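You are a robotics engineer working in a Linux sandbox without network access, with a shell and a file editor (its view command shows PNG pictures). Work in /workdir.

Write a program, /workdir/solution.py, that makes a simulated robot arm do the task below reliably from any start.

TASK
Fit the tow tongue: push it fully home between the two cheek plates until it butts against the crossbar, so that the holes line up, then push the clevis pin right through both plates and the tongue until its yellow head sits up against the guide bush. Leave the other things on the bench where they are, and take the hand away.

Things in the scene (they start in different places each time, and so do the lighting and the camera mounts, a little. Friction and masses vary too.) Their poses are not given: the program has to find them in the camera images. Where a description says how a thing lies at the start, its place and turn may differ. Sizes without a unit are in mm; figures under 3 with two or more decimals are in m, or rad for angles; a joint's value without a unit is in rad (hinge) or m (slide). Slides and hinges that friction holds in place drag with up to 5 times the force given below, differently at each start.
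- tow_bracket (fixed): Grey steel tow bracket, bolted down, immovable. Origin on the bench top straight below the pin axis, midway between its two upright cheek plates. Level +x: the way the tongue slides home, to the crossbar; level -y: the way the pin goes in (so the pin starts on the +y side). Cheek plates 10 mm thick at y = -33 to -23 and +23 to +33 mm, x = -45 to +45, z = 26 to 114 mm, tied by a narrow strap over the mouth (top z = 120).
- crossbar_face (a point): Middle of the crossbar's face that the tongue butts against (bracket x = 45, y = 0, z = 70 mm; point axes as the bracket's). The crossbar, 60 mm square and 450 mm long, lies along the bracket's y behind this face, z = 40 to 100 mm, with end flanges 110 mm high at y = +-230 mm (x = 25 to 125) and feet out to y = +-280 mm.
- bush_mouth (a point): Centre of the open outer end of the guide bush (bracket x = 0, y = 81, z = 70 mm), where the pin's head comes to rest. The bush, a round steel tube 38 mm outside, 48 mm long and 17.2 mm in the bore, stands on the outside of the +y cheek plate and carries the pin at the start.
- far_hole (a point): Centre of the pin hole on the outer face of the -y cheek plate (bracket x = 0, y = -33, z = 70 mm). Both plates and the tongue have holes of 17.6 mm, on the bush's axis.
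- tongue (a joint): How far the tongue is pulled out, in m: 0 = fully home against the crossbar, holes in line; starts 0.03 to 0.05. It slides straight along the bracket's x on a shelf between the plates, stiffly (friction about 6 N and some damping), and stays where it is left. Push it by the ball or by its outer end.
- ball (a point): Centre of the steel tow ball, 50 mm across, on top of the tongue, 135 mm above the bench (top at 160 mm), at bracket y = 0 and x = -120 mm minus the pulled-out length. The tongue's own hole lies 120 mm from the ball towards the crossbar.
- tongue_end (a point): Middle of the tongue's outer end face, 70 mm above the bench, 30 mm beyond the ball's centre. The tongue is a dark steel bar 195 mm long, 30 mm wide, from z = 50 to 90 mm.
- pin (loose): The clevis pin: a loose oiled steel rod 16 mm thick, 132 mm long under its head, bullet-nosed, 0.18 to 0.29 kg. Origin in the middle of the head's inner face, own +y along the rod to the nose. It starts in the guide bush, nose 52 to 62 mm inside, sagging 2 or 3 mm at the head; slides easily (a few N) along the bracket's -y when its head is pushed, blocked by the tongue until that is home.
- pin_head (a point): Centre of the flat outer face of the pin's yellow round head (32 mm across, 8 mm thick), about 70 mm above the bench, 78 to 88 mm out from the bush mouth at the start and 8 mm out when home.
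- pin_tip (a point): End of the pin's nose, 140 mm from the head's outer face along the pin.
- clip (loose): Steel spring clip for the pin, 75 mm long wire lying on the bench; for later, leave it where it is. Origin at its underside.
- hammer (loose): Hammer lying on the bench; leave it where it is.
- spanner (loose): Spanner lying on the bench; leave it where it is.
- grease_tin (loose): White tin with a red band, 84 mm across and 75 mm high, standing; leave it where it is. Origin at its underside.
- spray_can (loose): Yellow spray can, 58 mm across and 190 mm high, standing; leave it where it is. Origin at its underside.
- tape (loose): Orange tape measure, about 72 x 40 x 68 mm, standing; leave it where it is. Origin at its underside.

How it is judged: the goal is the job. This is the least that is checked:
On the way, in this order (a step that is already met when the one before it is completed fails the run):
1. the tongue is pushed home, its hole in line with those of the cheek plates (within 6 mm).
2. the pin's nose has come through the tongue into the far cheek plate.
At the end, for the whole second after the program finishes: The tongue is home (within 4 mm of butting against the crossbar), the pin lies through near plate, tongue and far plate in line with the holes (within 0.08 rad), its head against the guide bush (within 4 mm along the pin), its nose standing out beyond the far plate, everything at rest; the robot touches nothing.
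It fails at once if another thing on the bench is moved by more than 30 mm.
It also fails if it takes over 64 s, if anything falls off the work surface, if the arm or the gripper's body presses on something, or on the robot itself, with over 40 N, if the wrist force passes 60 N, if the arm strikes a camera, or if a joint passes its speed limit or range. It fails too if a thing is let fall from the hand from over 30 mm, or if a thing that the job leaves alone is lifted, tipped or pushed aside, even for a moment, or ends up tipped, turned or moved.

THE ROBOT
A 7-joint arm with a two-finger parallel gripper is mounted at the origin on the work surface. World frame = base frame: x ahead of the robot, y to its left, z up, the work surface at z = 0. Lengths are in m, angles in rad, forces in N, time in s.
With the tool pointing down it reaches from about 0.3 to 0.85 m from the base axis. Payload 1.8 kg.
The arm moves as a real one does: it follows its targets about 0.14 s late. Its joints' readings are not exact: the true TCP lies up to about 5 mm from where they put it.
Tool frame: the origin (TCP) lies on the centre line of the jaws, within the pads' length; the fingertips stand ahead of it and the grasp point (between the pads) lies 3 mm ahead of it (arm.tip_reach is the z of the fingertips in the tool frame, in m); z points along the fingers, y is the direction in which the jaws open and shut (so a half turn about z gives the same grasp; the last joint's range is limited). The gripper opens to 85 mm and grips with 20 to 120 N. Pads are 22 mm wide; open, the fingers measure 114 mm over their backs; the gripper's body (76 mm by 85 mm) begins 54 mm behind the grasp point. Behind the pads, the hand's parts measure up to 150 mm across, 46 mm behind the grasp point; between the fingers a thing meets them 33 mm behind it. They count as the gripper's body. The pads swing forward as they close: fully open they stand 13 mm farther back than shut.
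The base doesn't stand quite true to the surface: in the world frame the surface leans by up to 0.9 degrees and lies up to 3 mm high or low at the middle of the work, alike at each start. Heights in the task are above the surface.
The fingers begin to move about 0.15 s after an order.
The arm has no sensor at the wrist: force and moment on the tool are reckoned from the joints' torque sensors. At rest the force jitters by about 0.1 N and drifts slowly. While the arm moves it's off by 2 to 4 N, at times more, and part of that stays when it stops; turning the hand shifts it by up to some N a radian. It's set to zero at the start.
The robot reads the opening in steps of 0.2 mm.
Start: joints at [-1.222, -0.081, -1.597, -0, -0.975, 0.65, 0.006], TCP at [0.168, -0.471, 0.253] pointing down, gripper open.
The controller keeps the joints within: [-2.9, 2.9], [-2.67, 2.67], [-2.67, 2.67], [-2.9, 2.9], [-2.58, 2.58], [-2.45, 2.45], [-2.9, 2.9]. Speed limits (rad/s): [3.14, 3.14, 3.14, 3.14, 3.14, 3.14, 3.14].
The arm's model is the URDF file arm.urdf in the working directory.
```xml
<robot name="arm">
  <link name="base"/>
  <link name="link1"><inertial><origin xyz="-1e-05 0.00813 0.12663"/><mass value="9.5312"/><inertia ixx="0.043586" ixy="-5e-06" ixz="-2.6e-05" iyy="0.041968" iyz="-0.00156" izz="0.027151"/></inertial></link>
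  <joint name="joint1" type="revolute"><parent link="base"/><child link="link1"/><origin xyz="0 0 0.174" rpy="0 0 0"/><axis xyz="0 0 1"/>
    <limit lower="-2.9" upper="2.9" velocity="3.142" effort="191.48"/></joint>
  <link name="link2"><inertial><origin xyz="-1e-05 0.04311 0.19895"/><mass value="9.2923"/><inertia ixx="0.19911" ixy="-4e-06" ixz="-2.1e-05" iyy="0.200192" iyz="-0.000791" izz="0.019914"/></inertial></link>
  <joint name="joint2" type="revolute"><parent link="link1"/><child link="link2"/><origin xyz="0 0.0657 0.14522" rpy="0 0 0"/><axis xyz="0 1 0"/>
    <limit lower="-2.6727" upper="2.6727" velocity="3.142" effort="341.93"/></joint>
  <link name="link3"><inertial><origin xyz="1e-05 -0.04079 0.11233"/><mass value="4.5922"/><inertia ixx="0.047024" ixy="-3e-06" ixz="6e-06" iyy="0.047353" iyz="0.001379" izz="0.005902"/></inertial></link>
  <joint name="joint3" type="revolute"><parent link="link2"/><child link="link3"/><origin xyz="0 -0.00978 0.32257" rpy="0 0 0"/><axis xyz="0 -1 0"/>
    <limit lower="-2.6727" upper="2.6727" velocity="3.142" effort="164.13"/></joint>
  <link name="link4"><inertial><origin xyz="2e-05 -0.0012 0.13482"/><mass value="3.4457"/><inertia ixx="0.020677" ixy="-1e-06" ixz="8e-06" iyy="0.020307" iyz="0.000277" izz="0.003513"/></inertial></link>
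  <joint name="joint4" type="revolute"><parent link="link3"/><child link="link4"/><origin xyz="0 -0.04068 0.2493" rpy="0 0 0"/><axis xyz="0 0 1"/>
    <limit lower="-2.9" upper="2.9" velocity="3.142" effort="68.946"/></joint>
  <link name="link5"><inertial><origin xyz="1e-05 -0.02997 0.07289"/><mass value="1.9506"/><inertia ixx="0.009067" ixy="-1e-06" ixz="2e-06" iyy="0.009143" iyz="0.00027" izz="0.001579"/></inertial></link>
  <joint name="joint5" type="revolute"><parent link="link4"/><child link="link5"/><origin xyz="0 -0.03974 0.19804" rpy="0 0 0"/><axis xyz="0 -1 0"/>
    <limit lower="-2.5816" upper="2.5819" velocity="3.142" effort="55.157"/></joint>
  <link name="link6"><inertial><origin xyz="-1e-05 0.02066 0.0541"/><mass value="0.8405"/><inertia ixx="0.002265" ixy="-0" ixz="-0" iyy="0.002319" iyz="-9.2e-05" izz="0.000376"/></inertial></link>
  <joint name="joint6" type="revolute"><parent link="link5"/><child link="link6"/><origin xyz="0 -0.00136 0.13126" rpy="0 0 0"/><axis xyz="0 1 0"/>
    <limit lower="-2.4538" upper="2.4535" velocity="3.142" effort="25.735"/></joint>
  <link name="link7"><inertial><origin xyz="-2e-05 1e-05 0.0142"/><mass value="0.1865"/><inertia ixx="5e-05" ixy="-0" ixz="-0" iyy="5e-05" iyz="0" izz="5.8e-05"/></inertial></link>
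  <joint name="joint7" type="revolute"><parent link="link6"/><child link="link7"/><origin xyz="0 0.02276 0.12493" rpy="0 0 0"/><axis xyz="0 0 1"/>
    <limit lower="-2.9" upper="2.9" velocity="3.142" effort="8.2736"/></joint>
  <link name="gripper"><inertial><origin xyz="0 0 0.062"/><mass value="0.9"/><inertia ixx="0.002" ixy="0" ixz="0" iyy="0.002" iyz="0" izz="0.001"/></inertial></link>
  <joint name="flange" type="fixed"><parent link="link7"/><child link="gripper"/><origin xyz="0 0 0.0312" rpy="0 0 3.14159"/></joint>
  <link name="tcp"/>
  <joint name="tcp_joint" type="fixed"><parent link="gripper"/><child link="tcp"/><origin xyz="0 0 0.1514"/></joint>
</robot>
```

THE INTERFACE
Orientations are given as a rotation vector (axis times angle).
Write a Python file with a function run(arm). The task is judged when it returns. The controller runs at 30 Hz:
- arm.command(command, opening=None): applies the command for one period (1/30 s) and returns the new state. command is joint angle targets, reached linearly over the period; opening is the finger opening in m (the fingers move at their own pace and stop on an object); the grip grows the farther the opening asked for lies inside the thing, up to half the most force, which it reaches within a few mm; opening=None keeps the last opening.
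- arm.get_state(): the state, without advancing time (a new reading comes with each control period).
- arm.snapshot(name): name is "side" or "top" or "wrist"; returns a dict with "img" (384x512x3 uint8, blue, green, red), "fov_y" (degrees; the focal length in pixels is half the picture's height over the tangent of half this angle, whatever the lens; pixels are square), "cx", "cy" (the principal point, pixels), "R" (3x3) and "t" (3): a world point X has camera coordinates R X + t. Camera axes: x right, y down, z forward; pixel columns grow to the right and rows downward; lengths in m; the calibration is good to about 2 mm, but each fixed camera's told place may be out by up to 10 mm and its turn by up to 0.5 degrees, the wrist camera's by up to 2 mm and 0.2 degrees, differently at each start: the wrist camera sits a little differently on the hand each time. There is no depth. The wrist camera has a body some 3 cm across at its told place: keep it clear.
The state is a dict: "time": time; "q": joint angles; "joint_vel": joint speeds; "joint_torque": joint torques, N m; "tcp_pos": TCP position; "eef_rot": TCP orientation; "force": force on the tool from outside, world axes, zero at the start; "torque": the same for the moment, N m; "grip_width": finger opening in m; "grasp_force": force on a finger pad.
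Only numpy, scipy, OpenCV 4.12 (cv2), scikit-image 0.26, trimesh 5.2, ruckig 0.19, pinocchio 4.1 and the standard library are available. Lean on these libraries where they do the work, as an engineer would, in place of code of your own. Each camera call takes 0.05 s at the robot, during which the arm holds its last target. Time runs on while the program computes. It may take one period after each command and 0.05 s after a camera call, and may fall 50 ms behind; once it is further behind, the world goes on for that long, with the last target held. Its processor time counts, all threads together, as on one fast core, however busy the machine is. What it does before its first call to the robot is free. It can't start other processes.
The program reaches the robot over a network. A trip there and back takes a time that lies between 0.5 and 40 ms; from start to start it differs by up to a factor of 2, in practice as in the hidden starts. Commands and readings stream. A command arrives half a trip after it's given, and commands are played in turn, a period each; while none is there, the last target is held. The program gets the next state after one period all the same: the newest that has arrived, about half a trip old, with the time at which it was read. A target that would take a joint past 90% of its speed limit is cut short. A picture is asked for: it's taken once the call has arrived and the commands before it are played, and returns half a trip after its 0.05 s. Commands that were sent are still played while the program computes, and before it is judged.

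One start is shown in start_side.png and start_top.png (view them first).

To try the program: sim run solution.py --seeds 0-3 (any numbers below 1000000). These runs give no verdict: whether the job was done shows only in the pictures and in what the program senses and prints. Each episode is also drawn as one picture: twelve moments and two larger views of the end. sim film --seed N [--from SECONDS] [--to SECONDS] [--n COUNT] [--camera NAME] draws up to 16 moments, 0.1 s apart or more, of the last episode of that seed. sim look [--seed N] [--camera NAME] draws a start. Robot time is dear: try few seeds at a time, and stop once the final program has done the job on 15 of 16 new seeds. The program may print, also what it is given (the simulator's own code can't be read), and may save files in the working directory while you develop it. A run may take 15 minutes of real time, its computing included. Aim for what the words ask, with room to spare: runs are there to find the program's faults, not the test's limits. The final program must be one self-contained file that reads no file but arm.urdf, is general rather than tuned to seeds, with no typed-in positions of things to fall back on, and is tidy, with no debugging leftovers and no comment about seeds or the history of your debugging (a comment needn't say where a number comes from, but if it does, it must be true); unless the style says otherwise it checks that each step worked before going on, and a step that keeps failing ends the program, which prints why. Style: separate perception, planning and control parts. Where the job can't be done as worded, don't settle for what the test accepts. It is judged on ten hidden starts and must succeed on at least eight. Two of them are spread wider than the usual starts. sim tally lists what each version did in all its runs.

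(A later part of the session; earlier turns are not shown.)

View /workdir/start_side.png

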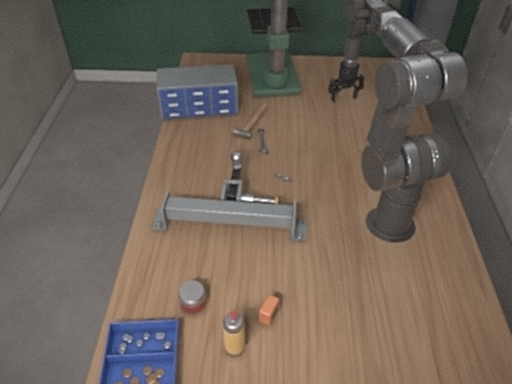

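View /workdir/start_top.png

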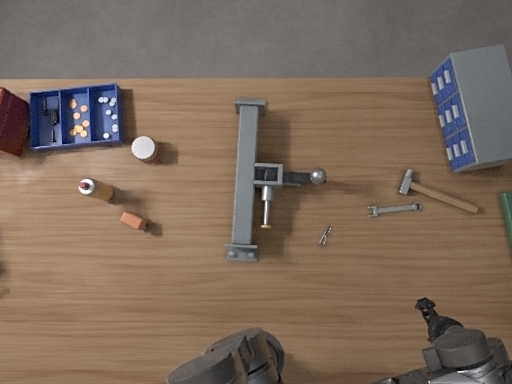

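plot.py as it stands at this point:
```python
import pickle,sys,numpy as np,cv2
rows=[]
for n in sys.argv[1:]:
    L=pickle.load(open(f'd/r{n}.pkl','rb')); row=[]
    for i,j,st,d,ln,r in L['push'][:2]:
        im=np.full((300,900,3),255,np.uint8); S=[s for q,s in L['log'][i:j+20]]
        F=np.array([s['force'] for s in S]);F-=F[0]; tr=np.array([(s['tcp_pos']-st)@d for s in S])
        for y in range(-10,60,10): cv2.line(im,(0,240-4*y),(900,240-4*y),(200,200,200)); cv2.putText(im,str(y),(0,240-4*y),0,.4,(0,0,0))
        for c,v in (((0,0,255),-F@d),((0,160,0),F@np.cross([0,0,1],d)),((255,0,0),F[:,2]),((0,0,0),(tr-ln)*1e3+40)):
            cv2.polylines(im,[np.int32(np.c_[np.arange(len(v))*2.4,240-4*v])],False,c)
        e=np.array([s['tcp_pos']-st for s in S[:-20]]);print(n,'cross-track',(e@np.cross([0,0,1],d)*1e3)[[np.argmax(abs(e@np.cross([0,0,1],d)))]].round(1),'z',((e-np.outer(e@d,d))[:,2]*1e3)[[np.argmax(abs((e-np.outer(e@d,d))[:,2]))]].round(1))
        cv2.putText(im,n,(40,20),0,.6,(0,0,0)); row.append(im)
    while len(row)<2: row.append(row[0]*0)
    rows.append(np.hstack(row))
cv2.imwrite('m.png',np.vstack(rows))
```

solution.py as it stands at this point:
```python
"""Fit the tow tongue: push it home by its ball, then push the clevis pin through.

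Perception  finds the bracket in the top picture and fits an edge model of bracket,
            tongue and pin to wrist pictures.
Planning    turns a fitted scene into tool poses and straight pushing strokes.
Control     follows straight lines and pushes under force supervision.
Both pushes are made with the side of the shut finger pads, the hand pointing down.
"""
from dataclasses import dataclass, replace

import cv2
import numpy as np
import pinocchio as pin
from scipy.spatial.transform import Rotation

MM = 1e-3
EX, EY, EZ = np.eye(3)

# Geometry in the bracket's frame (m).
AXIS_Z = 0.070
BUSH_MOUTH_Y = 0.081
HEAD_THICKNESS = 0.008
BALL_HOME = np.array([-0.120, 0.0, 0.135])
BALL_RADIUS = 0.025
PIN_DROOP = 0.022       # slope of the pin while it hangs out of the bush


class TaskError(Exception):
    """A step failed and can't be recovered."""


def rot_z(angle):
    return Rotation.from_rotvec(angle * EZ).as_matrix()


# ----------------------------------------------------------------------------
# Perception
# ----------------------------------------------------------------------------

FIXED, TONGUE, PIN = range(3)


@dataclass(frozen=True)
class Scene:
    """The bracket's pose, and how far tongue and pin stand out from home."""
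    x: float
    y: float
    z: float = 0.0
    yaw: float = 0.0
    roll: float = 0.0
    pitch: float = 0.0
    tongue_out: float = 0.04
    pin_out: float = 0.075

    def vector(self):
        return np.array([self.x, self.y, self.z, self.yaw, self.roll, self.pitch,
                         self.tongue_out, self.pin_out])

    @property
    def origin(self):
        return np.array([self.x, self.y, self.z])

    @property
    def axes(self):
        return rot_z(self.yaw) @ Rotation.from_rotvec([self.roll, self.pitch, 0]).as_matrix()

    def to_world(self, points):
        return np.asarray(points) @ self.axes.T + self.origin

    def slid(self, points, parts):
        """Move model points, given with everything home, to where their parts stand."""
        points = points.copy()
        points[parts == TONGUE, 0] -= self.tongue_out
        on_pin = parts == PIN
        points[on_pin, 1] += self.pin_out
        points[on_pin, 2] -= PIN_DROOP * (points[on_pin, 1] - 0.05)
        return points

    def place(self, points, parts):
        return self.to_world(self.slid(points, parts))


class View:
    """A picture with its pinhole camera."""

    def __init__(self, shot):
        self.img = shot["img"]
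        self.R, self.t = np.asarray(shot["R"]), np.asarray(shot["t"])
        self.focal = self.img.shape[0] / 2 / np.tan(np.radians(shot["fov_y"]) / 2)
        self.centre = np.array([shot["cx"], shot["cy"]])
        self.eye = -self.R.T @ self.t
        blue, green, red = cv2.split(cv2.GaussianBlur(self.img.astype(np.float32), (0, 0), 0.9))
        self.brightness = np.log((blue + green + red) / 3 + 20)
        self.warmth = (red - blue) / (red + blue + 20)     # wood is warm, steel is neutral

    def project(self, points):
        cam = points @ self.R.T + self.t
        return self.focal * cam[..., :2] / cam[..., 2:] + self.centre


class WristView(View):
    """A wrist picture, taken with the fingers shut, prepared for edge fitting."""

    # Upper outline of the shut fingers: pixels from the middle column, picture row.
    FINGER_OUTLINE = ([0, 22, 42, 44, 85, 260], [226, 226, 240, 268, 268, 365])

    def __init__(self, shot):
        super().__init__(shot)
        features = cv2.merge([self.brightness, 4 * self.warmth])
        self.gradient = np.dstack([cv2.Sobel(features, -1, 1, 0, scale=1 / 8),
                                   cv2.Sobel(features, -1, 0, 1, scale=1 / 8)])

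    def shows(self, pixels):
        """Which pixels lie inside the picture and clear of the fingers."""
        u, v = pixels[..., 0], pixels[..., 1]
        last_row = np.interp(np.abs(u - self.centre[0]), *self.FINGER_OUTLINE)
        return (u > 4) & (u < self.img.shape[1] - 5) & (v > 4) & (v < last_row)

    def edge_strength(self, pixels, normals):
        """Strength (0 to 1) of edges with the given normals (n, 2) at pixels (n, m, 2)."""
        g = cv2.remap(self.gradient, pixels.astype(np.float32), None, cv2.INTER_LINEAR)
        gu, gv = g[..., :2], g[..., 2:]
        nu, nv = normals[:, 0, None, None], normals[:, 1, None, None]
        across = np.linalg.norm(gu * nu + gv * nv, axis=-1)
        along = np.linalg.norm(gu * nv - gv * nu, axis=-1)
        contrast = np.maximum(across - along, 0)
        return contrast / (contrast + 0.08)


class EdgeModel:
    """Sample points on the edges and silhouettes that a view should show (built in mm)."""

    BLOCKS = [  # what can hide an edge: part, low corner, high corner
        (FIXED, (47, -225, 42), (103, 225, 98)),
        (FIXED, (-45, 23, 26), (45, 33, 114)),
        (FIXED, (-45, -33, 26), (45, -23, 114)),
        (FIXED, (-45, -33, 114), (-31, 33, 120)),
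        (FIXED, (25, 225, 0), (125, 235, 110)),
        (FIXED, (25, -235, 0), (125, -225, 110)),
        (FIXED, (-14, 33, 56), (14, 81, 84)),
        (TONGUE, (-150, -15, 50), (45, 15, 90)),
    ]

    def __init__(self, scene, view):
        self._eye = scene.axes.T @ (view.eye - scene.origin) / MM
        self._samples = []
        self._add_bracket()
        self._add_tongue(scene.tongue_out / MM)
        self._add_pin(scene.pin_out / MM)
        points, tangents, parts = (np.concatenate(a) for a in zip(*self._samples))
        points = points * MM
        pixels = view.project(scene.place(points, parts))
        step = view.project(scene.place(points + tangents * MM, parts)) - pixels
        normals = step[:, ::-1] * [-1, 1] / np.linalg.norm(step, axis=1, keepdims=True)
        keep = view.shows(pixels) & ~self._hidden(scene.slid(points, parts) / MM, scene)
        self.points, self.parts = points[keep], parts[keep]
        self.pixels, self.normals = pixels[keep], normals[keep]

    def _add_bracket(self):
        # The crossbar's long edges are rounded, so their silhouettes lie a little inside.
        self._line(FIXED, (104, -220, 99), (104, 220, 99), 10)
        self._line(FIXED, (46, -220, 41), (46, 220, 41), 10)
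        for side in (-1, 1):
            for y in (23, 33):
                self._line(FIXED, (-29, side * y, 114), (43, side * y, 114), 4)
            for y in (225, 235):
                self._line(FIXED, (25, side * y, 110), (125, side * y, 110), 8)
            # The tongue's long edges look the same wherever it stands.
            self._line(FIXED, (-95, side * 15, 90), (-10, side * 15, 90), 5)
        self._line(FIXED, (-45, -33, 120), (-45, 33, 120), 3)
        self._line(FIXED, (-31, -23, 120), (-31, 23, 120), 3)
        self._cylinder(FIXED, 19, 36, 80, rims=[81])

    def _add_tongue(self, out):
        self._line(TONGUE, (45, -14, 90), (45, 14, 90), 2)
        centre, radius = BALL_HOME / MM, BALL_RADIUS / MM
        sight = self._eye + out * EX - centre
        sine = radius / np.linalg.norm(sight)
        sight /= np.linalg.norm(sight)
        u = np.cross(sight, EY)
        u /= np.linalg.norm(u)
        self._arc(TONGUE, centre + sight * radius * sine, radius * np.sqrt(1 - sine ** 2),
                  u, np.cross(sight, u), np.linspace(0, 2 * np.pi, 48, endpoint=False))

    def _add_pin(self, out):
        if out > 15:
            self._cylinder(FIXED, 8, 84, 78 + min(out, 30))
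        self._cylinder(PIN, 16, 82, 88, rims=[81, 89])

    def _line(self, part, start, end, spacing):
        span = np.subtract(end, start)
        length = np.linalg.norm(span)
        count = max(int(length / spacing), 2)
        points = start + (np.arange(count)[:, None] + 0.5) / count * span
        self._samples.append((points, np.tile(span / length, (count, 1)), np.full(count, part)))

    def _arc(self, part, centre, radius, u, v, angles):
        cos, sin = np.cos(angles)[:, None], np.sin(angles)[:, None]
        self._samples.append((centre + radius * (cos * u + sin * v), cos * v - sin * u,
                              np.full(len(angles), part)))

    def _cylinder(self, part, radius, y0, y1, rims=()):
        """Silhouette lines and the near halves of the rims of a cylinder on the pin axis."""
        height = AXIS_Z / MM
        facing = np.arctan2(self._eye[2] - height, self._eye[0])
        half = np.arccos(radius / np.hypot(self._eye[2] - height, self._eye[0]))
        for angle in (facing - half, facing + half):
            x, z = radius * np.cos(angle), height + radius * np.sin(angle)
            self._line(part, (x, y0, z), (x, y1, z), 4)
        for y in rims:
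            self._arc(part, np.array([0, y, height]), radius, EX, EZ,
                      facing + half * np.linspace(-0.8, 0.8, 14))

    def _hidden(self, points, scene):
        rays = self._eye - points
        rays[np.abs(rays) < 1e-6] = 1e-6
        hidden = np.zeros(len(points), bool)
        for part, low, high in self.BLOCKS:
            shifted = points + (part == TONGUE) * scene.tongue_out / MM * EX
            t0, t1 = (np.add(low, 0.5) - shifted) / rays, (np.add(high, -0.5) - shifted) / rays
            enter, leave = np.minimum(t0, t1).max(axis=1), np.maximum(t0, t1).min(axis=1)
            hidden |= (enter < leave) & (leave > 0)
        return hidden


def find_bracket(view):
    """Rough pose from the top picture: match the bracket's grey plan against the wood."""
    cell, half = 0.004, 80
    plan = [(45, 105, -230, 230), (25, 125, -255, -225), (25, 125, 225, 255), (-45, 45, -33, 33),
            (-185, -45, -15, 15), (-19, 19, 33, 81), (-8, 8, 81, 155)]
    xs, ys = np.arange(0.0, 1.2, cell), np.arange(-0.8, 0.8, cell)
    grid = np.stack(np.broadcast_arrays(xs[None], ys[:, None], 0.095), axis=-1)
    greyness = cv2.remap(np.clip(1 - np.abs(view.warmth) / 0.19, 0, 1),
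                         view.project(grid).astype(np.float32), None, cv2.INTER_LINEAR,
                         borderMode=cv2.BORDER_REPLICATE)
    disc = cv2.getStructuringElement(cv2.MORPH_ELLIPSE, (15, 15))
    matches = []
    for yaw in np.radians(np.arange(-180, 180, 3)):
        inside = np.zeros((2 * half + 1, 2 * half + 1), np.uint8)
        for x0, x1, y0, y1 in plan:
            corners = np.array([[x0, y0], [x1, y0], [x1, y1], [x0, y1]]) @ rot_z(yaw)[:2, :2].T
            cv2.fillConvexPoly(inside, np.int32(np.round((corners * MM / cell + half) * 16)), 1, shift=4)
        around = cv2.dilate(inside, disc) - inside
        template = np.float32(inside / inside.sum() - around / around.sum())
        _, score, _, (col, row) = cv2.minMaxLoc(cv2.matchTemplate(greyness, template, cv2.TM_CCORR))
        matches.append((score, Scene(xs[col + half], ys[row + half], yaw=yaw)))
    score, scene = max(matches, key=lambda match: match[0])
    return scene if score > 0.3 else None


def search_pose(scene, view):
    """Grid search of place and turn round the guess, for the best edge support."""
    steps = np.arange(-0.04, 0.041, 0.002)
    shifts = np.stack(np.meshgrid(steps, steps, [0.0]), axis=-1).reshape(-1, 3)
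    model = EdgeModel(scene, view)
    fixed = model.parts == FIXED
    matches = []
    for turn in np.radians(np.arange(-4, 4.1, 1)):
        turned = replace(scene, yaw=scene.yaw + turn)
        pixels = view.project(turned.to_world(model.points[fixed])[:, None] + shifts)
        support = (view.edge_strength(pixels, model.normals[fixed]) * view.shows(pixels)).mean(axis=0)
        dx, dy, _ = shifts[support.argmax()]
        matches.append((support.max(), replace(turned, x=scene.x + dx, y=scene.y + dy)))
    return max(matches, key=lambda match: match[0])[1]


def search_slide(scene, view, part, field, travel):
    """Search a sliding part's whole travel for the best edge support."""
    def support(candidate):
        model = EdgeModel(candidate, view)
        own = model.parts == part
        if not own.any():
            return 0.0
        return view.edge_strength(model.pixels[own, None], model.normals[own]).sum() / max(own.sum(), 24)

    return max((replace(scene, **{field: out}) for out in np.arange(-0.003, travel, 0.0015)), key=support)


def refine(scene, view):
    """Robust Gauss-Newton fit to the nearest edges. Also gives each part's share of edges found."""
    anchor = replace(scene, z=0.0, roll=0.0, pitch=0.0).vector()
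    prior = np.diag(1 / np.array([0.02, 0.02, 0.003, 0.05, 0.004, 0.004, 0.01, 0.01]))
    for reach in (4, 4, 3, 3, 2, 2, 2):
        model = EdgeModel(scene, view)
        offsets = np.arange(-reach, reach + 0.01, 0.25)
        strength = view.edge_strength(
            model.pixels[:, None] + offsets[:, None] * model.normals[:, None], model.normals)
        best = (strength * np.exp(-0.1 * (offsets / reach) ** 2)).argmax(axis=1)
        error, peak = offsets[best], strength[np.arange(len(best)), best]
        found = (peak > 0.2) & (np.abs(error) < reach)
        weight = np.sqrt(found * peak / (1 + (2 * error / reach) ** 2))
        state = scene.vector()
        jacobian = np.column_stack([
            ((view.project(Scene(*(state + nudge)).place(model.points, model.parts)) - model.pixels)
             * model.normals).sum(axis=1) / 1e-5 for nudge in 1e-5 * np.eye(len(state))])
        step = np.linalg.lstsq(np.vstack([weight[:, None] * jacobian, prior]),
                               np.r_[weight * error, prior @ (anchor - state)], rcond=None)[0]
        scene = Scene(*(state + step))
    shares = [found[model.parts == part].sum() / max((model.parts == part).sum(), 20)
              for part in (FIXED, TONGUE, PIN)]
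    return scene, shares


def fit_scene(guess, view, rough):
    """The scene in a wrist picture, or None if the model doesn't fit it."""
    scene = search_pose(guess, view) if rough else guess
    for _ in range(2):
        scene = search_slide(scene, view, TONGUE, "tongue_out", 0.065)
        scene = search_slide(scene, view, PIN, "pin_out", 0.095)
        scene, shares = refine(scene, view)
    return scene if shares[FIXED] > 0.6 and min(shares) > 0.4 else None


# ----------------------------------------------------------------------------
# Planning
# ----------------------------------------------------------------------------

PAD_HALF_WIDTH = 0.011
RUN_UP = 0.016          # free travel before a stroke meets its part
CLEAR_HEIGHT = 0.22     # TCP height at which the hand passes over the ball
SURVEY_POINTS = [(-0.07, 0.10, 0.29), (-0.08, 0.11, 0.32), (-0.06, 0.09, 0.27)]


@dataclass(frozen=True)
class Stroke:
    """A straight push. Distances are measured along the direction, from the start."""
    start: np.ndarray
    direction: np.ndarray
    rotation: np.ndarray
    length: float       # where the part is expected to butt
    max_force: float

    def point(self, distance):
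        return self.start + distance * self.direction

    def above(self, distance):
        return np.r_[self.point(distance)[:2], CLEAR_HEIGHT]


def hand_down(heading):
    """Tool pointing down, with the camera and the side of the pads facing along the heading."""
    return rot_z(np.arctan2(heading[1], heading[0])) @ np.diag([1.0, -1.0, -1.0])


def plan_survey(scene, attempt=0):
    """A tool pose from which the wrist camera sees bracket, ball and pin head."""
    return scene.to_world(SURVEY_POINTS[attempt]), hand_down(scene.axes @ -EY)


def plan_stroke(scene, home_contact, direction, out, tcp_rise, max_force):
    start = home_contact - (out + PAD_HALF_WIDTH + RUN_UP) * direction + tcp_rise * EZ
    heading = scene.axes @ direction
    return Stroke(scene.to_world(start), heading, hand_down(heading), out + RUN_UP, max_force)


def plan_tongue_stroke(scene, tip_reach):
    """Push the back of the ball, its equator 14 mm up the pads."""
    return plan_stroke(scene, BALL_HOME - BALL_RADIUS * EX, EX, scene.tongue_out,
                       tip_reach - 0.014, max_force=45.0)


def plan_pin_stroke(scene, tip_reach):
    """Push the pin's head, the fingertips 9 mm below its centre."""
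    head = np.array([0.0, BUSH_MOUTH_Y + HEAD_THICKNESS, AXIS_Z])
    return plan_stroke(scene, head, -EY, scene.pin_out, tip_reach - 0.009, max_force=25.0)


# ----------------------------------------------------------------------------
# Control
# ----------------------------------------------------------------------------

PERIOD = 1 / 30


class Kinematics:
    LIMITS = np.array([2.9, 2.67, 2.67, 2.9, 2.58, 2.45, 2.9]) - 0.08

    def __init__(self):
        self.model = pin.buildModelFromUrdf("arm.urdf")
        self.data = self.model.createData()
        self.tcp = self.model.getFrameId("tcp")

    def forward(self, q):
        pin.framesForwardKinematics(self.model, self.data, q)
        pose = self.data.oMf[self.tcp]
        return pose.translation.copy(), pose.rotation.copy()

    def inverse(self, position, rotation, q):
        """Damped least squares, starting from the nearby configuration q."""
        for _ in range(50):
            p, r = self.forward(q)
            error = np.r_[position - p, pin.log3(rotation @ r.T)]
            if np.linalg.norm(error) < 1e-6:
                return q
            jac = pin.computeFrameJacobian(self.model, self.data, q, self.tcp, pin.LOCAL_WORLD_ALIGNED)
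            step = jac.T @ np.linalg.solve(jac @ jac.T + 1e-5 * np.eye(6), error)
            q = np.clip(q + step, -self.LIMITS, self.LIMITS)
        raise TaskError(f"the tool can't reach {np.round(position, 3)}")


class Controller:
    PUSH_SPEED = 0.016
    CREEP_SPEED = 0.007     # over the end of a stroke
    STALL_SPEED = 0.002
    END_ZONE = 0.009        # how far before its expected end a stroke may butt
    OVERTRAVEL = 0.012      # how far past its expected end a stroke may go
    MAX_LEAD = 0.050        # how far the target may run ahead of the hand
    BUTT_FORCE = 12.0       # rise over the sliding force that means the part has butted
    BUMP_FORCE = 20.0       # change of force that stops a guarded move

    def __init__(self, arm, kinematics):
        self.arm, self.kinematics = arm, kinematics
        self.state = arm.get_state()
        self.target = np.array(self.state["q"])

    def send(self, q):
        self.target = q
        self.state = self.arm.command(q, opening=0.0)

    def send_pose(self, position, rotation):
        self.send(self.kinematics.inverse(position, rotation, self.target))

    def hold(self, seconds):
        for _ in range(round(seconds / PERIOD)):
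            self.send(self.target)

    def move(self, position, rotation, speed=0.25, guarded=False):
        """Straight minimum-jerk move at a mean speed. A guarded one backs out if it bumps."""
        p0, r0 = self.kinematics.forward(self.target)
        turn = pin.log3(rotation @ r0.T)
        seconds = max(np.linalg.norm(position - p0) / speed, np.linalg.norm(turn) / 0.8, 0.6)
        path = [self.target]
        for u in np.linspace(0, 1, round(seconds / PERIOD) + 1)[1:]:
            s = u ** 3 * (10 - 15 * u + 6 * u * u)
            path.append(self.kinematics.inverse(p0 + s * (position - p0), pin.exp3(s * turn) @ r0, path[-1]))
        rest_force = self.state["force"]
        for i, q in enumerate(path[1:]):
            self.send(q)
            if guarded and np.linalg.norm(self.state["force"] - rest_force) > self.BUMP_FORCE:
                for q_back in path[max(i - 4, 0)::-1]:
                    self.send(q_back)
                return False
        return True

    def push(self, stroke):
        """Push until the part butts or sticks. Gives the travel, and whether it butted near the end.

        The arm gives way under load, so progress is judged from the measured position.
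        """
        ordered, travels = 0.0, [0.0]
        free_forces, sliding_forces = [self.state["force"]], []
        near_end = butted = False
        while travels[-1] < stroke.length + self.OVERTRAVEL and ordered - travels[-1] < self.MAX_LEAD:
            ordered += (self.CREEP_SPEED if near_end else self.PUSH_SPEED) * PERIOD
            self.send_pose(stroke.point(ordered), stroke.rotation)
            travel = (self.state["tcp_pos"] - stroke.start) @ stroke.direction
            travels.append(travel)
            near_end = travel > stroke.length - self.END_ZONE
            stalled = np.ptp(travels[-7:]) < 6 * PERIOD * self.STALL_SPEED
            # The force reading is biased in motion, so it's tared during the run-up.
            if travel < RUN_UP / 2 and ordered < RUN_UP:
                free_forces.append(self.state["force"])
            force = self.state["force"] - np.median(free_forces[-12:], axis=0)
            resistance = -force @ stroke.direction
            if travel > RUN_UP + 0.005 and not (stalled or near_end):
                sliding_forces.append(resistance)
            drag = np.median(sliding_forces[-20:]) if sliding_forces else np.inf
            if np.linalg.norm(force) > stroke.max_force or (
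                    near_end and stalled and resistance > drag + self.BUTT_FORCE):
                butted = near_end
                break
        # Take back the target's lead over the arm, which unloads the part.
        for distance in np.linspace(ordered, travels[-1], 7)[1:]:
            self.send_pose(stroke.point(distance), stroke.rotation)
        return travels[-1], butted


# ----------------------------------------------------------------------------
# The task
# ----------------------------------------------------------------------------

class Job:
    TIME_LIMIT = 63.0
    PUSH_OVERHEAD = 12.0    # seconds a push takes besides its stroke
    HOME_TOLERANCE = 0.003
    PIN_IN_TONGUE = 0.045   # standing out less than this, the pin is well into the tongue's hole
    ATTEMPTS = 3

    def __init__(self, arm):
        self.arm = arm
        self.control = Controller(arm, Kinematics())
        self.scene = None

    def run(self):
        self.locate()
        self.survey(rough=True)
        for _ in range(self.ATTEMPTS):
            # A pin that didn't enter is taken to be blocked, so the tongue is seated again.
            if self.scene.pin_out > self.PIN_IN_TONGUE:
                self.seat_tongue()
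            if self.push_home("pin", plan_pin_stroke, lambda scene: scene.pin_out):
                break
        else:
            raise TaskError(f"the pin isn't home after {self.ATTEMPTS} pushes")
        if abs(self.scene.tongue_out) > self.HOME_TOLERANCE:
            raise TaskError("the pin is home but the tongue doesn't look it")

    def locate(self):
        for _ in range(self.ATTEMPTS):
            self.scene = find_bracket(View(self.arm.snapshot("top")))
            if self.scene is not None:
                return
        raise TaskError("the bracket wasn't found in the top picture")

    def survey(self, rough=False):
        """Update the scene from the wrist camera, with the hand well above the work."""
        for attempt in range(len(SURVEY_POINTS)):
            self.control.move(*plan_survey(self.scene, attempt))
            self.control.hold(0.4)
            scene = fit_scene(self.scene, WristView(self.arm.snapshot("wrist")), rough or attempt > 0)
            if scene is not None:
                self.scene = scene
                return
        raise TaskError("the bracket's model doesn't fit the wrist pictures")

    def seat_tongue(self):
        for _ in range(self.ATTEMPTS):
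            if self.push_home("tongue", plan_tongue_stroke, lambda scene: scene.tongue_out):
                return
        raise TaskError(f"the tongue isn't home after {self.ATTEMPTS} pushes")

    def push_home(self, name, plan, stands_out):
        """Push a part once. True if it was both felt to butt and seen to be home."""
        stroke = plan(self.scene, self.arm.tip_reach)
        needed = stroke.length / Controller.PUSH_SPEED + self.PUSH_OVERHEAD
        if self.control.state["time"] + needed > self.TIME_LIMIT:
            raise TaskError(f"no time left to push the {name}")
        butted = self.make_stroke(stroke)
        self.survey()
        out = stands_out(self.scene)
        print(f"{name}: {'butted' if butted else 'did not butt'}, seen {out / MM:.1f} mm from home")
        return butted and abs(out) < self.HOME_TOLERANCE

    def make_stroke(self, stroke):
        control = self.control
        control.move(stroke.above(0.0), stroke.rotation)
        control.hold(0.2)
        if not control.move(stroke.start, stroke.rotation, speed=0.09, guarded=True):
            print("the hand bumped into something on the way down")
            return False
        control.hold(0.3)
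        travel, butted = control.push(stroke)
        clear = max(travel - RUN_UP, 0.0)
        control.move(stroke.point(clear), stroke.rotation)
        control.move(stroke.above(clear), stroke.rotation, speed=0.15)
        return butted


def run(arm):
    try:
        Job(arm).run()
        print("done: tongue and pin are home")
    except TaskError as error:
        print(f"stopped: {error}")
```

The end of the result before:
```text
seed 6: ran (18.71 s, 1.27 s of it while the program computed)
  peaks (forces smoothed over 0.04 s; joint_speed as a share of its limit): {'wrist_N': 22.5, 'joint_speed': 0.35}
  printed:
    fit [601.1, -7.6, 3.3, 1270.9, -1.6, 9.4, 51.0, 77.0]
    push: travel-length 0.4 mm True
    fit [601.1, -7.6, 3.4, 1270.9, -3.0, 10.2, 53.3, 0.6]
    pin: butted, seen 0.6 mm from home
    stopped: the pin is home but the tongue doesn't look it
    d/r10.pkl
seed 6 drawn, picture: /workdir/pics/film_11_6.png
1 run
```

```bash
cd /workdir; sim run fault.py --seeds 3; python - <<'E'
import re
p=open('plot.py').read().replace("L['push'][:2]","L['push'][:4]").replace("rows.append(np.hstack(row))","rows+= [np.hstack(row[k:k+2]) for k in range(0,len(row)-1,2)]")
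open('plot.py','w').write(p)
E
python plot.py 11
```

View /workdir/m.png

```bash
cd /workdir; cat > t3.py <<'E'
import pickle
from solution import *
o=pickle.load(open('d/p1.pkl','rb'))['top']
G=[(1.15,1,.87),(.87,1,1.15),(.5,.5,.5),(1.6,1.6,1.6),(1.08,1,.93),(.93,1,1.08)]
ok=np.zeros(len(G),int)
for f in open('looks.txt').read().split():
    im=cv2.imread(f); t=find_bracket(View(dict(o,img=im)))
    for i,g in enumerate(G):
        s=find_bracket(View(dict(o,img=np.uint8(np.clip(im*np.array(g),0,255)))))
        ok[i]+= s is not None and np.abs(s.vector()-t.vector())[:2].max()<.015 and abs(s.yaw-t.yaw)<.06
print(ok)
for n in range(5,10):
    L=pickle.load(open(f'd/r{n}.pkl','rb')); r=[]
    for k in (1,3):
      sh=L['shots'][k]; t=Scene(*L['fits'][k-1])
      for g in G[:4]:
        s=fit_scene(Scene(t.x+.02,t.y-.015,yaw=t.yaw+.03),WristView(dict(sh,img=np.uint8(np.clip(sh['img']*np.array(g),0,255)))),True)
        r.append(None if s is None else round(float(np.abs(s.vector()-t.vector())[[0,1,2,6,7]].max()*1e3),1))
    print(r)
E
python t3.py
```

```text
seed 3: ran (49.89 s, 1.84 s of it while the program computed)
  peaks (forces smoothed over 0.04 s; joint_speed as a share of its limit): {'wrist_N': 47.91, 'joint_speed': 0.54}
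  printed:
    fit [635.2, 152.2, 0.5, 1560.1, 0.1, 8.2, 32.5, 71.1]
    push: travel-length -65.9 mm False
    fit [635.1, 152.0, 0.3, 1560.3, 0.5, 7.7, 32.6, 66.2]
    pin: did not butt, seen 66.2 mm from home
    push: travel-length -3.4 mm True
    fit [635.2, 152.0, 0.6, 1561.2, 1.1, 7.9, 0.8, 66.0]
    tongue: butted, seen 0.8 mm from home
    push: travel-length -2.9 mm True
    fit [635.2, 152.1, 0.3, 1561.8, 1.0, 7.3, 0.9, 66.2]
    tongue: butted, seen 0.9 mm from home
    push: travel-length 0.2 mm True
    fit [635.2, 152.2, 0.4, 1561.3, 0.8, 7.2, 1.0, -0.0]
    pin: butted, seen -0.0 mm from home
    done: tongue and pin are home
    d/r11.pkl
seed 3 drawn, picture: /workdir/pics/film_12_3.png
1 run
11 cross-track [-3.] z [-3.3]
11 cross-track [-0.5] z [-1.1]
11 cross-track [-0.5] z [0.8]
11 cross-track [1.5] z [-3.3]
```

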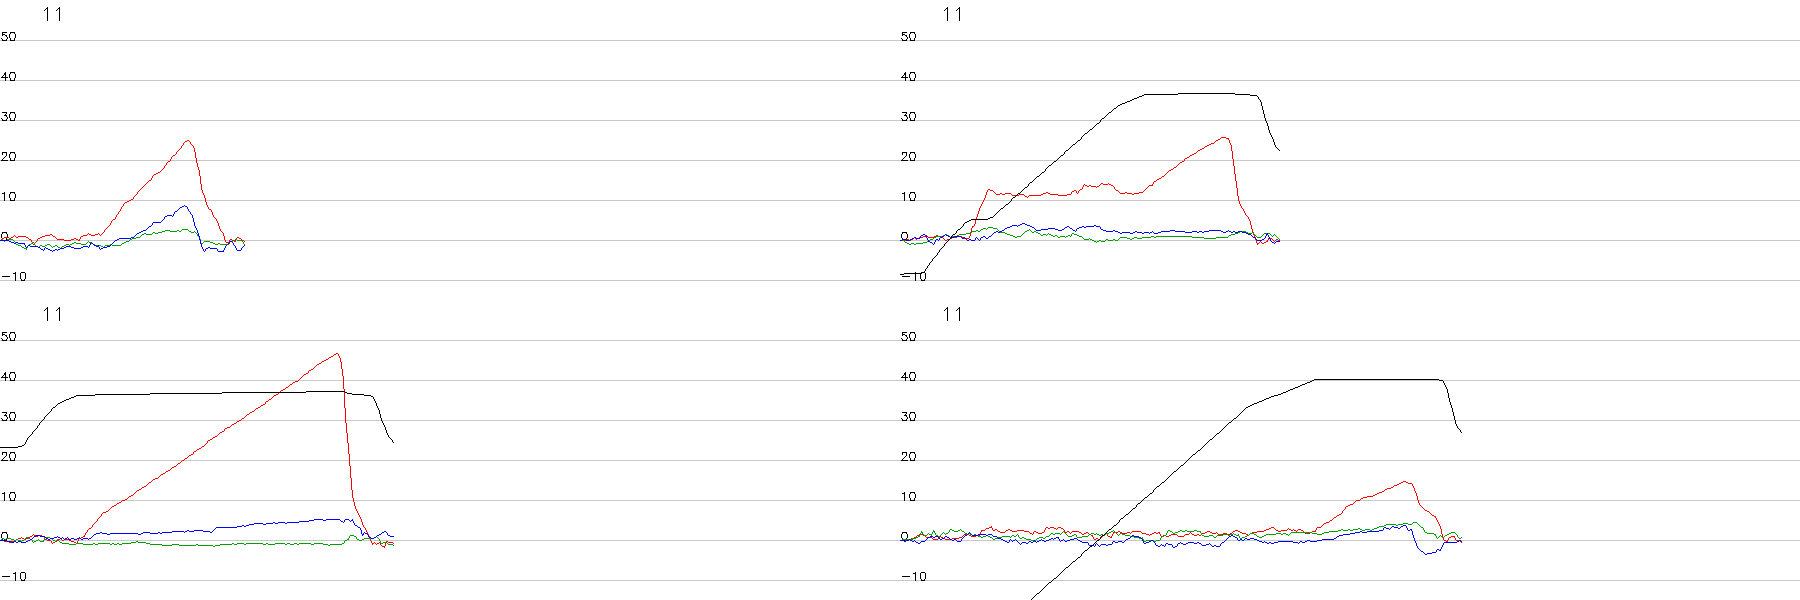

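```text
[ 0 17 24 24  0 24]
[0.1, 0.1, 0.1, 0.8, 0.1, 0.3, 0.4, 1.5]
[0.1, 0.3, 0.1, 0.5, 0.2, 0.2, 0.2, 1.0]
[0.1, 0.0, 0.1, 0.4, 0.1, 0.1, 0.2, 0.3]
[0.1, 0.1, 0.2, 0.7, 0.2, 0.1, 0.1, 0.7]
[0.0, 0.0, 0.1, 0.4, 0.1, 0.1, 0.1, 0.2]
```

```bash
cd /workdir; python - <<'E'
s=open('solution.py').read()
a=s.index("    greyness = cv2.remap"); b=s.index("    disc =")
s=s[:a]+'''    warmth = cv2.remap(view.warmth, view.project(grid).astype(np.float32), None, cv2.INTER_LINEAR,
                       borderMode=cv2.BORDER_REPLICATE)
    # Grey is judged against the wood within the arm's reach, so the light's colour doesn't matter.
    wood = np.median(warmth[np.abs(np.hypot(grid[..., 0], grid[..., 1]) - 0.55) < 0.25])
    greyness = np.clip((wood - warmth) / 0.2, 0, 1).astype(np.float32)
'''+s[b:]
s=s.replace("END_ZONE = 0.009 ","END_ZONE = 0.012 ")
open('solution.py','w').write(s)
E
cat > t4.py <<'E'
import pickle,solution,dev
from solution import *
o=pickle.load(open('d/p1.pkl','rb'))['top']
G=[(1,1,1),(1.15,1,.87),(.87,1,1.15),(.5,.5,.5),(1.6,1.6,1.6),(1.08,1,.93),(.93,1,1.08)]
ok=np.zeros(len(G),int); M=[]
mm=cv2.minMaxLoc; sc=[]
def spy(a):
    r=mm(a); sc.append(r[1]); return r
cv2.minMaxLoc=spy
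for f in open('looks.txt').read().split()+[f'pics/look_{i}.png' for i in range(1,9)]:
    im=cv2.imread(f); t=dev.find_bracket(View(dict(o,img=im)))
    for i,g in enumerate(G):
        sc.clear(); s=find_bracket(View(dict(o,img=np.uint8(np.clip(im*np.array(g),0,255)))))
        ok[i]+= s is not None and np.abs(s.vector()-t.vector())[:2].max()<.015 and abs(s.yaw-t.yaw)<.06
        if i==0: a=np.roll(sc,-np.argmax(sc)); M.append((a[0],a[10:-10].max()))
M=np.array(M);print(ok,M[:,0].min(),(M[:,0]-M[:,1]).min())
E
python t4.py
```

```text
[32 32 32 32 32 32 32] 0.5827838182449341 0.13927805423736572
```

```bash
cd /workdir; sim run solution.py --seeds 2000-2003; sim run solution.py --seeds 2004-2007
```

```text
seed 2000: ran (32.08 s, 1.74 s of it while the program computed)
  peaks (forces smoothed over 0.04 s; joint_speed as a share of its limit): {'wrist_N': 25.36, 'joint_speed': 0.55}
  printed:
    tongue: butted, seen 1.7 mm from home
    pin: butted, seen 0.4 mm from home
    done: tongue and pin are home
seed 2001: ran (31.82 s, 1.61 s of it while the program computed)
  peaks (forces smoothed over 0.04 s; joint_speed as a share of its limit): {'wrist_N': 26.58, 'joint_speed': 0.52}
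  printed:
    tongue: butted, seen 0.3 mm from home
    pin: butted, seen 0.2 mm from home
    done: tongue and pin are home
seed 2002: ran (30.62 s, 1.65 s of it while the program computed)
  peaks (forces smoothed over 0.04 s; joint_speed as a share of its limit): {'wrist_N': 22.41, 'joint_speed': 0.56}
  printed:
    tongue: butted, seen 0.5 mm from home
    pin: butted, seen 0.0 mm from home
    done: tongue and pin are home
seed 2003: ran (32.32 s, 1.49 s of it while the program computed)
  peaks (forces smoothed over 0.04 s; joint_speed as a share of its limit): {'wrist_N': 26.01, 'joint_speed': 0.54}
  printed:
    tongue: butted, seen 1.4 mm from home
    pin: butted, seen 0.1 mm from home
    done: tongue and pin are home
seed 2000 drawn, picture: /workdir/pics/film_16_2000.png
seed 2001 drawn, picture: /workdir/pics/film_16_2001.png
seed 2002 drawn, picture: /workdir/pics/film_16_2002.png
seed 2003 drawn, picture: /workdir/pics/film_16_2003.png
4 run
seed 2004: ran (30.73 s, 1.41 s of it while the program computed)
  peaks (forces smoothed over 0.04 s; joint_speed as a share of its limit): {'wrist_N': 27.01, 'joint_speed': 0.51}
  printed:
    tongue: butted, seen 0.8 mm from home
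    pin: butted, seen 0.1 mm from home
    done: tongue and pin are home
seed 2005: ran (32.03 s, 1.62 s of it while the program computed)
  peaks (forces smoothed over 0.04 s; joint_speed as a share of its limit): {'wrist_N': 27.29, 'joint_speed': 0.57}
  printed:
    tongue: butted, seen 1.2 mm from home
    pin: butted, seen -0.1 mm from home
    done: tongue and pin are home
seed 2006: ran (31.62 s, 1.51 s of it while the program computed)
  peaks (forces smoothed over 0.04 s; joint_speed as a share of its limit): {'wrist_N': 26.16, 'joint_speed': 0.55}
  printed:
    tongue: butted, seen 0.6 mm from home
    pin: butted, seen -0.1 mm from home
    done: tongue and pin are home
seed 2007: ran (31.69 s, 1.82 s of it while the program computed)
  peaks (forces smoothed over 0.04 s; joint_speed as a share of its limit): {'wrist_N': 24.77, 'joint_speed': 0.55}
  printed:
    tongue: butted, seen 1.0 mm from home
    pin: butted, seen 0.1 mm from home
    done: tongue and pin are home
seed 2004 drawn, picture: /workdir/pics/film_20_2004.png
seed 2005 drawn, picture: /workdir/pics/film_20_2005.png
seed 2006 drawn, picture: /workdir/pics/film_20_2006.png
seed 2007 drawn, picture: /workdir/pics/film_20_2007.png
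4 run
```

```bash
cd /workdir; sim run solution.py --seeds 2008-2011; sim run solution.py --seeds 2012-2015; python -c "
import cv2,glob,numpy as np
im=[cv2.imread(glob.glob(f'pics/film_*_{s}.png')[0])[675:1035,0:480] for s in range(2000,2016)]
cv2.imwrite('m.png',np.vstack([np.hstack(im[i:i+4]) for i in range(0,16,4)]))"; sim tally
```

View /workdir/m.png

```bash
cd /workdir; sim film --seed 2005 --from 7 --to 30 --n 16 --camera wrist
```

```text
seed 2008: ran (30.86 s, 1.52 s of it while the program computed)
  peaks (forces smoothed over 0.04 s; joint_speed as a share of its limit): {'wrist_N': 25.26, 'joint_speed': 0.56}
  printed:
    tongue: butted, seen 0.4 mm from home
    pin: butted, seen 0.1 mm from home
    done: tongue and pin are home
seed 2009: ran (31.45 s, 1.38 s of it while the program computed)
  peaks (forces smoothed over 0.04 s; joint_speed as a share of its limit): {'wrist_N': 24.95, 'joint_speed': 0.57}
  printed:
    tongue: butted, seen 1.1 mm from home
    pin: butted, seen 0.3 mm from home
    done: tongue and pin are home
seed 2010: ran (31.93 s, 1.76 s of it while the program computed)
  peaks (forces smoothed over 0.04 s; joint_speed as a share of its limit): {'wrist_N': 24.56, 'joint_speed': 0.58}
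  printed:
    tongue: butted, seen 2.2 mm from home
    pin: butted, seen 0.1 mm from home
    done: tongue and pin are home
seed 2011: ran (31.78 s, 1.75 s of it while the program computed)
  peaks (forces smoothed over 0.04 s; joint_speed as a share of its limit): {'wrist_N': 26.35, 'joint_speed': 0.58}
  printed:
    tongue: butted, seen 1.0 mm from home
    pin: butted, seen 0.6 mm from home
    done: tongue and pin are home
seed 2008 drawn, picture: /workdir/pics/film_24_2008.png
seed 2009 drawn, picture: /workdir/pics/film_24_2009.png
seed 2010 drawn, picture: /workdir/pics/film_24_2010.png
seed 2011 drawn, picture: /workdir/pics/film_24_2011.png
4 run
seed 2012: ran (31.45 s, 1.47 s of it while the program computed)
  peaks (forces smoothed over 0.04 s; joint_speed as a share of its limit): {'wrist_N': 25.65, 'joint_speed': 0.57}
  printed:
    tongue: butted, seen 0.9 mm from home
    pin: butted, seen 0.3 mm from home
    done: tongue and pin are home
seed 2013: ran (30.6 s, 1.48 s of it while the program computed)
  peaks (forces smoothed over 0.04 s; joint_speed as a share of its limit): {'wrist_N': 26.35, 'joint_speed': 0.55}
  printed:
    tongue: butted, seen 2.0 mm from home
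    pin: butted, seen 0.1 mm from home
    done: tongue and pin are home
seed 2014: ran (32.07 s, 1.62 s of it while the program computed)
  peaks (forces smoothed over 0.04 s; joint_speed as a share of its limit): {'wrist_N': 18.8, 'joint_speed': 0.56}
  printed:
    tongue: butted, seen 1.1 mm from home
    pin: butted, seen 0.1 mm from home
    done: tongue and pin are home
seed 2015: ran (30.76 s, 1.58 s of it while the program computed)
  peaks (forces smoothed over 0.04 s; joint_speed as a share of its limit): {'wrist_N': 24.4, 'joint_speed': 0.52}
  printed:
    tongue: butted, seen 2.5 mm from home
    pin: butted, seen 0.5 mm from home
    done: tongue and pin are home
seed 2012 drawn, picture: /workdir/pics/film_28_2012.png
seed 2013 drawn, picture: /workdir/pics/film_28_2013.png
seed 2014 drawn, picture: /workdir/pics/film_28_2014.png
seed 2015 drawn, picture: /workdir/pics/film_28_2015.png
4 run
version 1, probe.py: 3 runs, on seeds 0-2; peak wrist force 0 N, highest fall 0 mm, largest shift of a thing to be left alone 0 mm
version 2, probe.py: 2 runs, on seeds 1-2; peak wrist force 1 N, highest fall 0 mm, largest shift of a thing to be left alone 0 mm
version 3, dev.py: 1 runs, on seeds 1; peak wrist force 26 N, highest fall 0 mm, largest shift of a thing to be left alone 0 mm
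version 4, dev.py: 4 runs, on seeds 2-5; peak wrist force 27 N, highest fall 0 mm, largest shift of a thing to be left alone 0 mm
version 5, fault.py: 2 runs, on seeds 3,6; peak wrist force 48 N, highest fall 0 mm, largest shift of a thing to be left alone 0 mm
version 6, solution.py as it stands: 16 runs, on seeds 2000-2015; peak wrist force 27 N, highest fall 0 mm, largest shift of a thing to be left alone 0 mm
```

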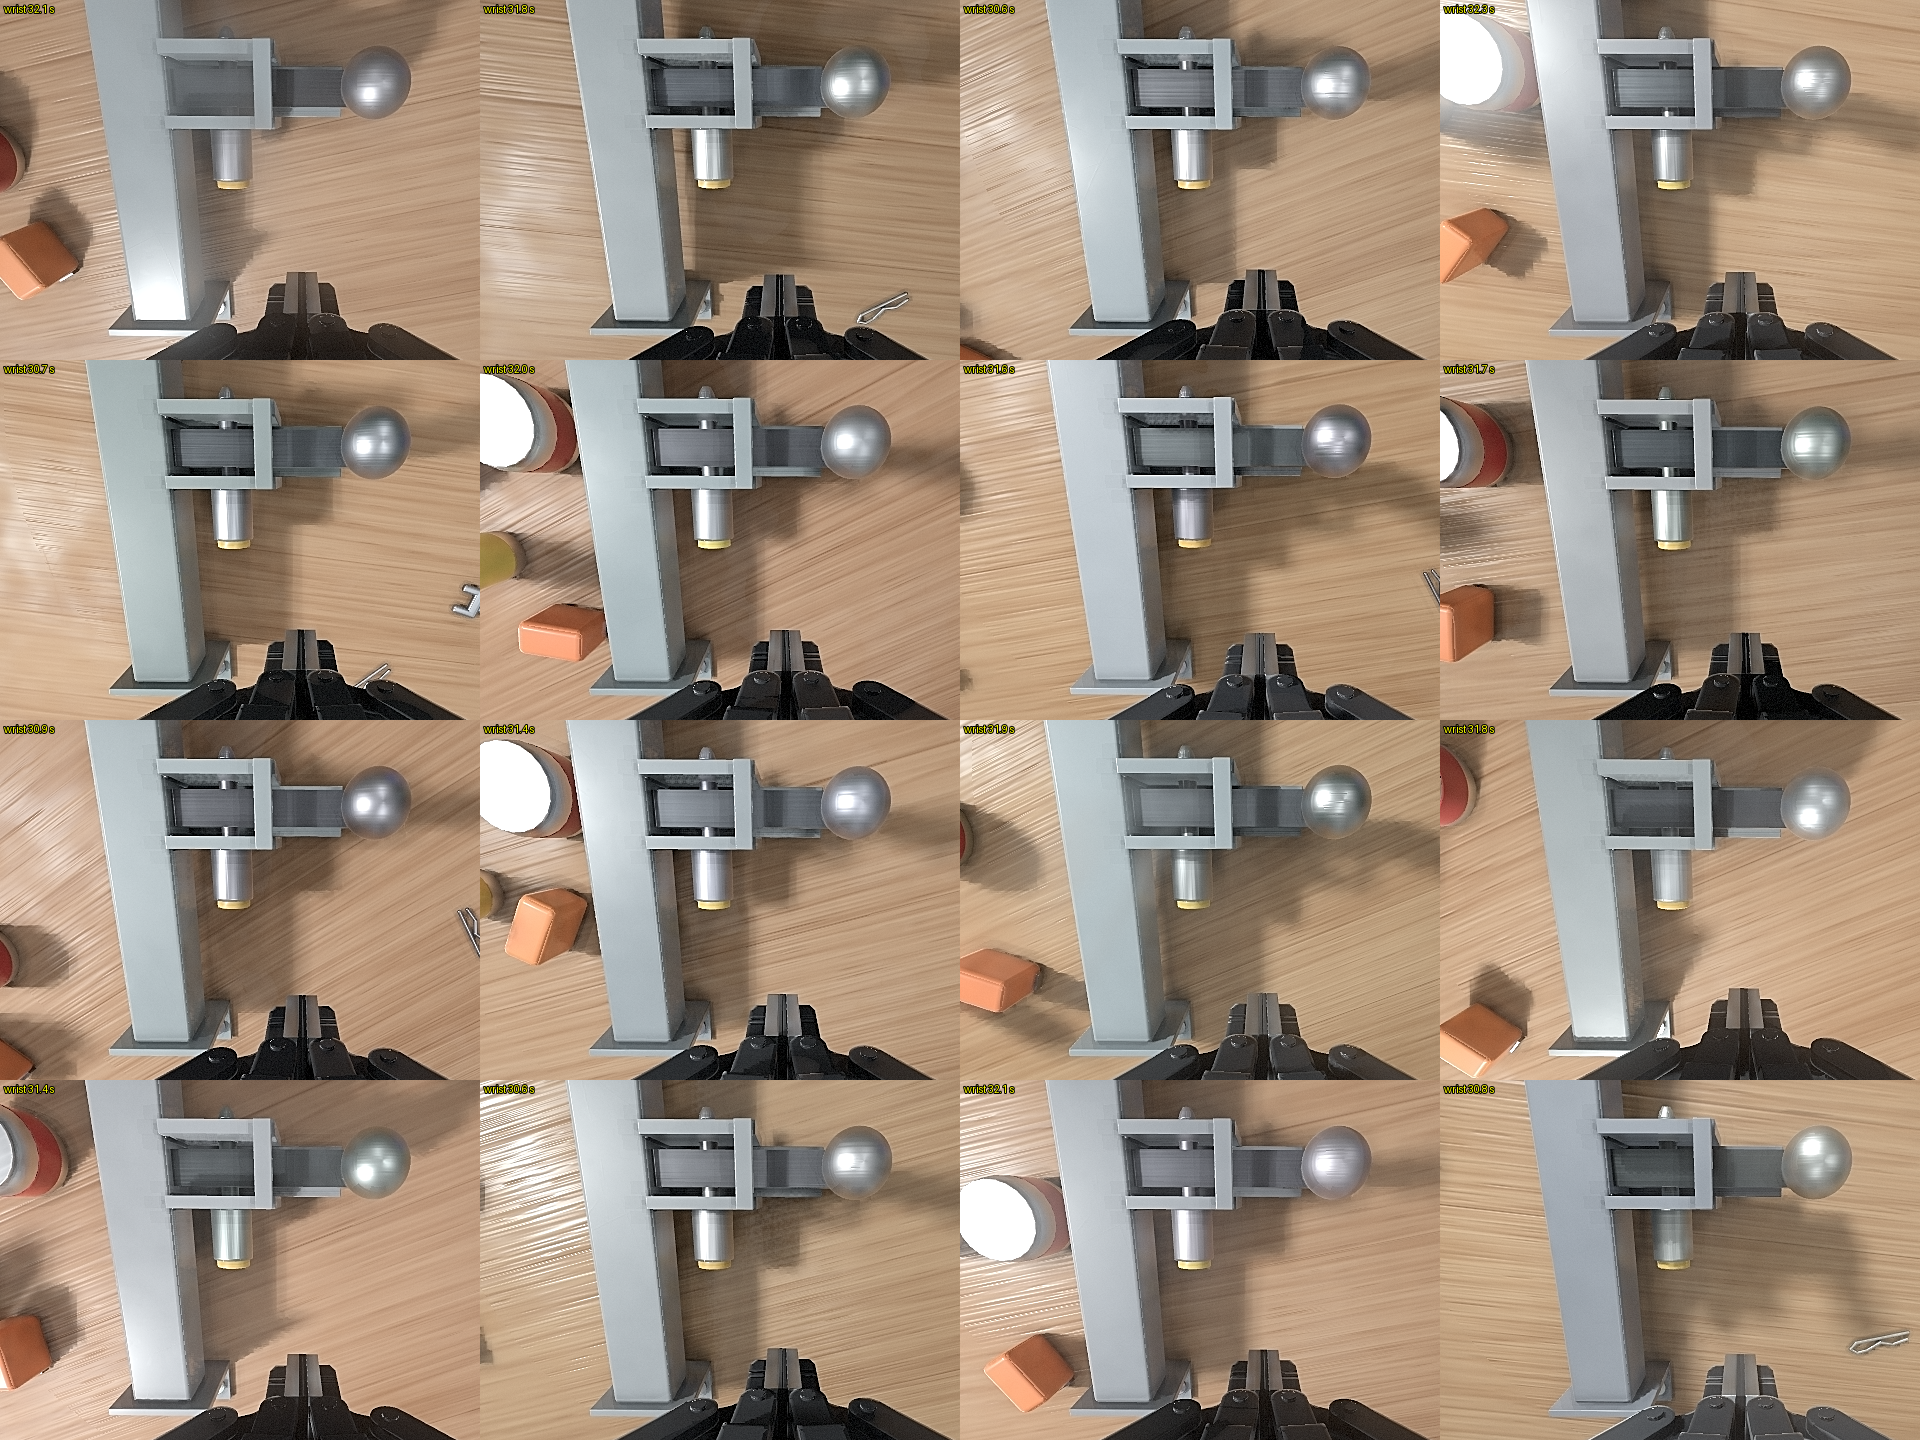

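```text
picture: /workdir/pics/part_0_2005.png
```

View /workdir/pics/part_0_2005.png

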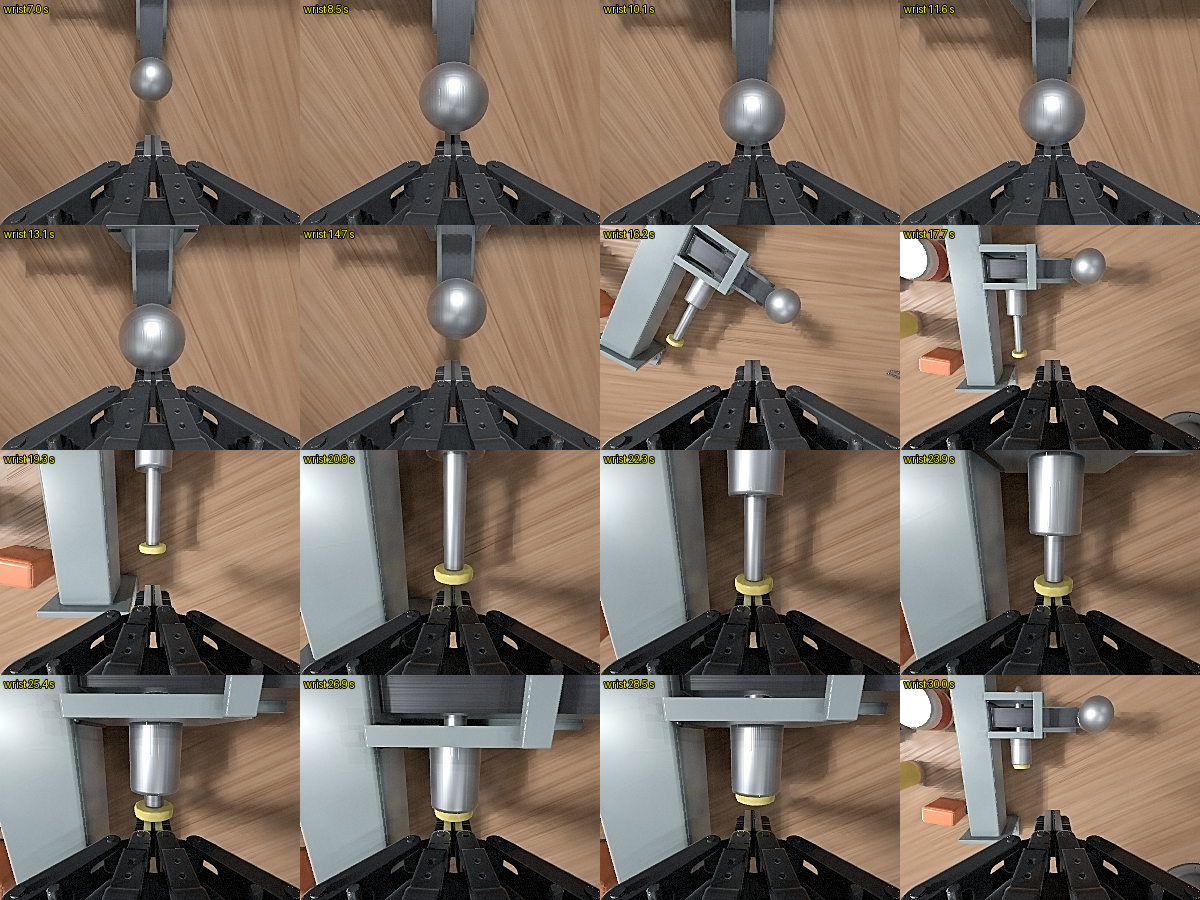

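```bash
cd /workdir; rm -rf d __pycache__ coarse.py ctl.py fine.py probe.py dev.py fault.py tail.py plot.py viz.py t.py t2.py t3.py t4.py looks.txt m.png; ls; sim tally | tail -1
```

```text
arm.urdf
pics
solution.py
start_side.png
start_top.png
version 6, solution.py as it stands: 16 runs, on seeds 2000-2015; peak wrist force 27 N, highest fall 0 mm, largest shift of a thing to be left alone 0 mm
```

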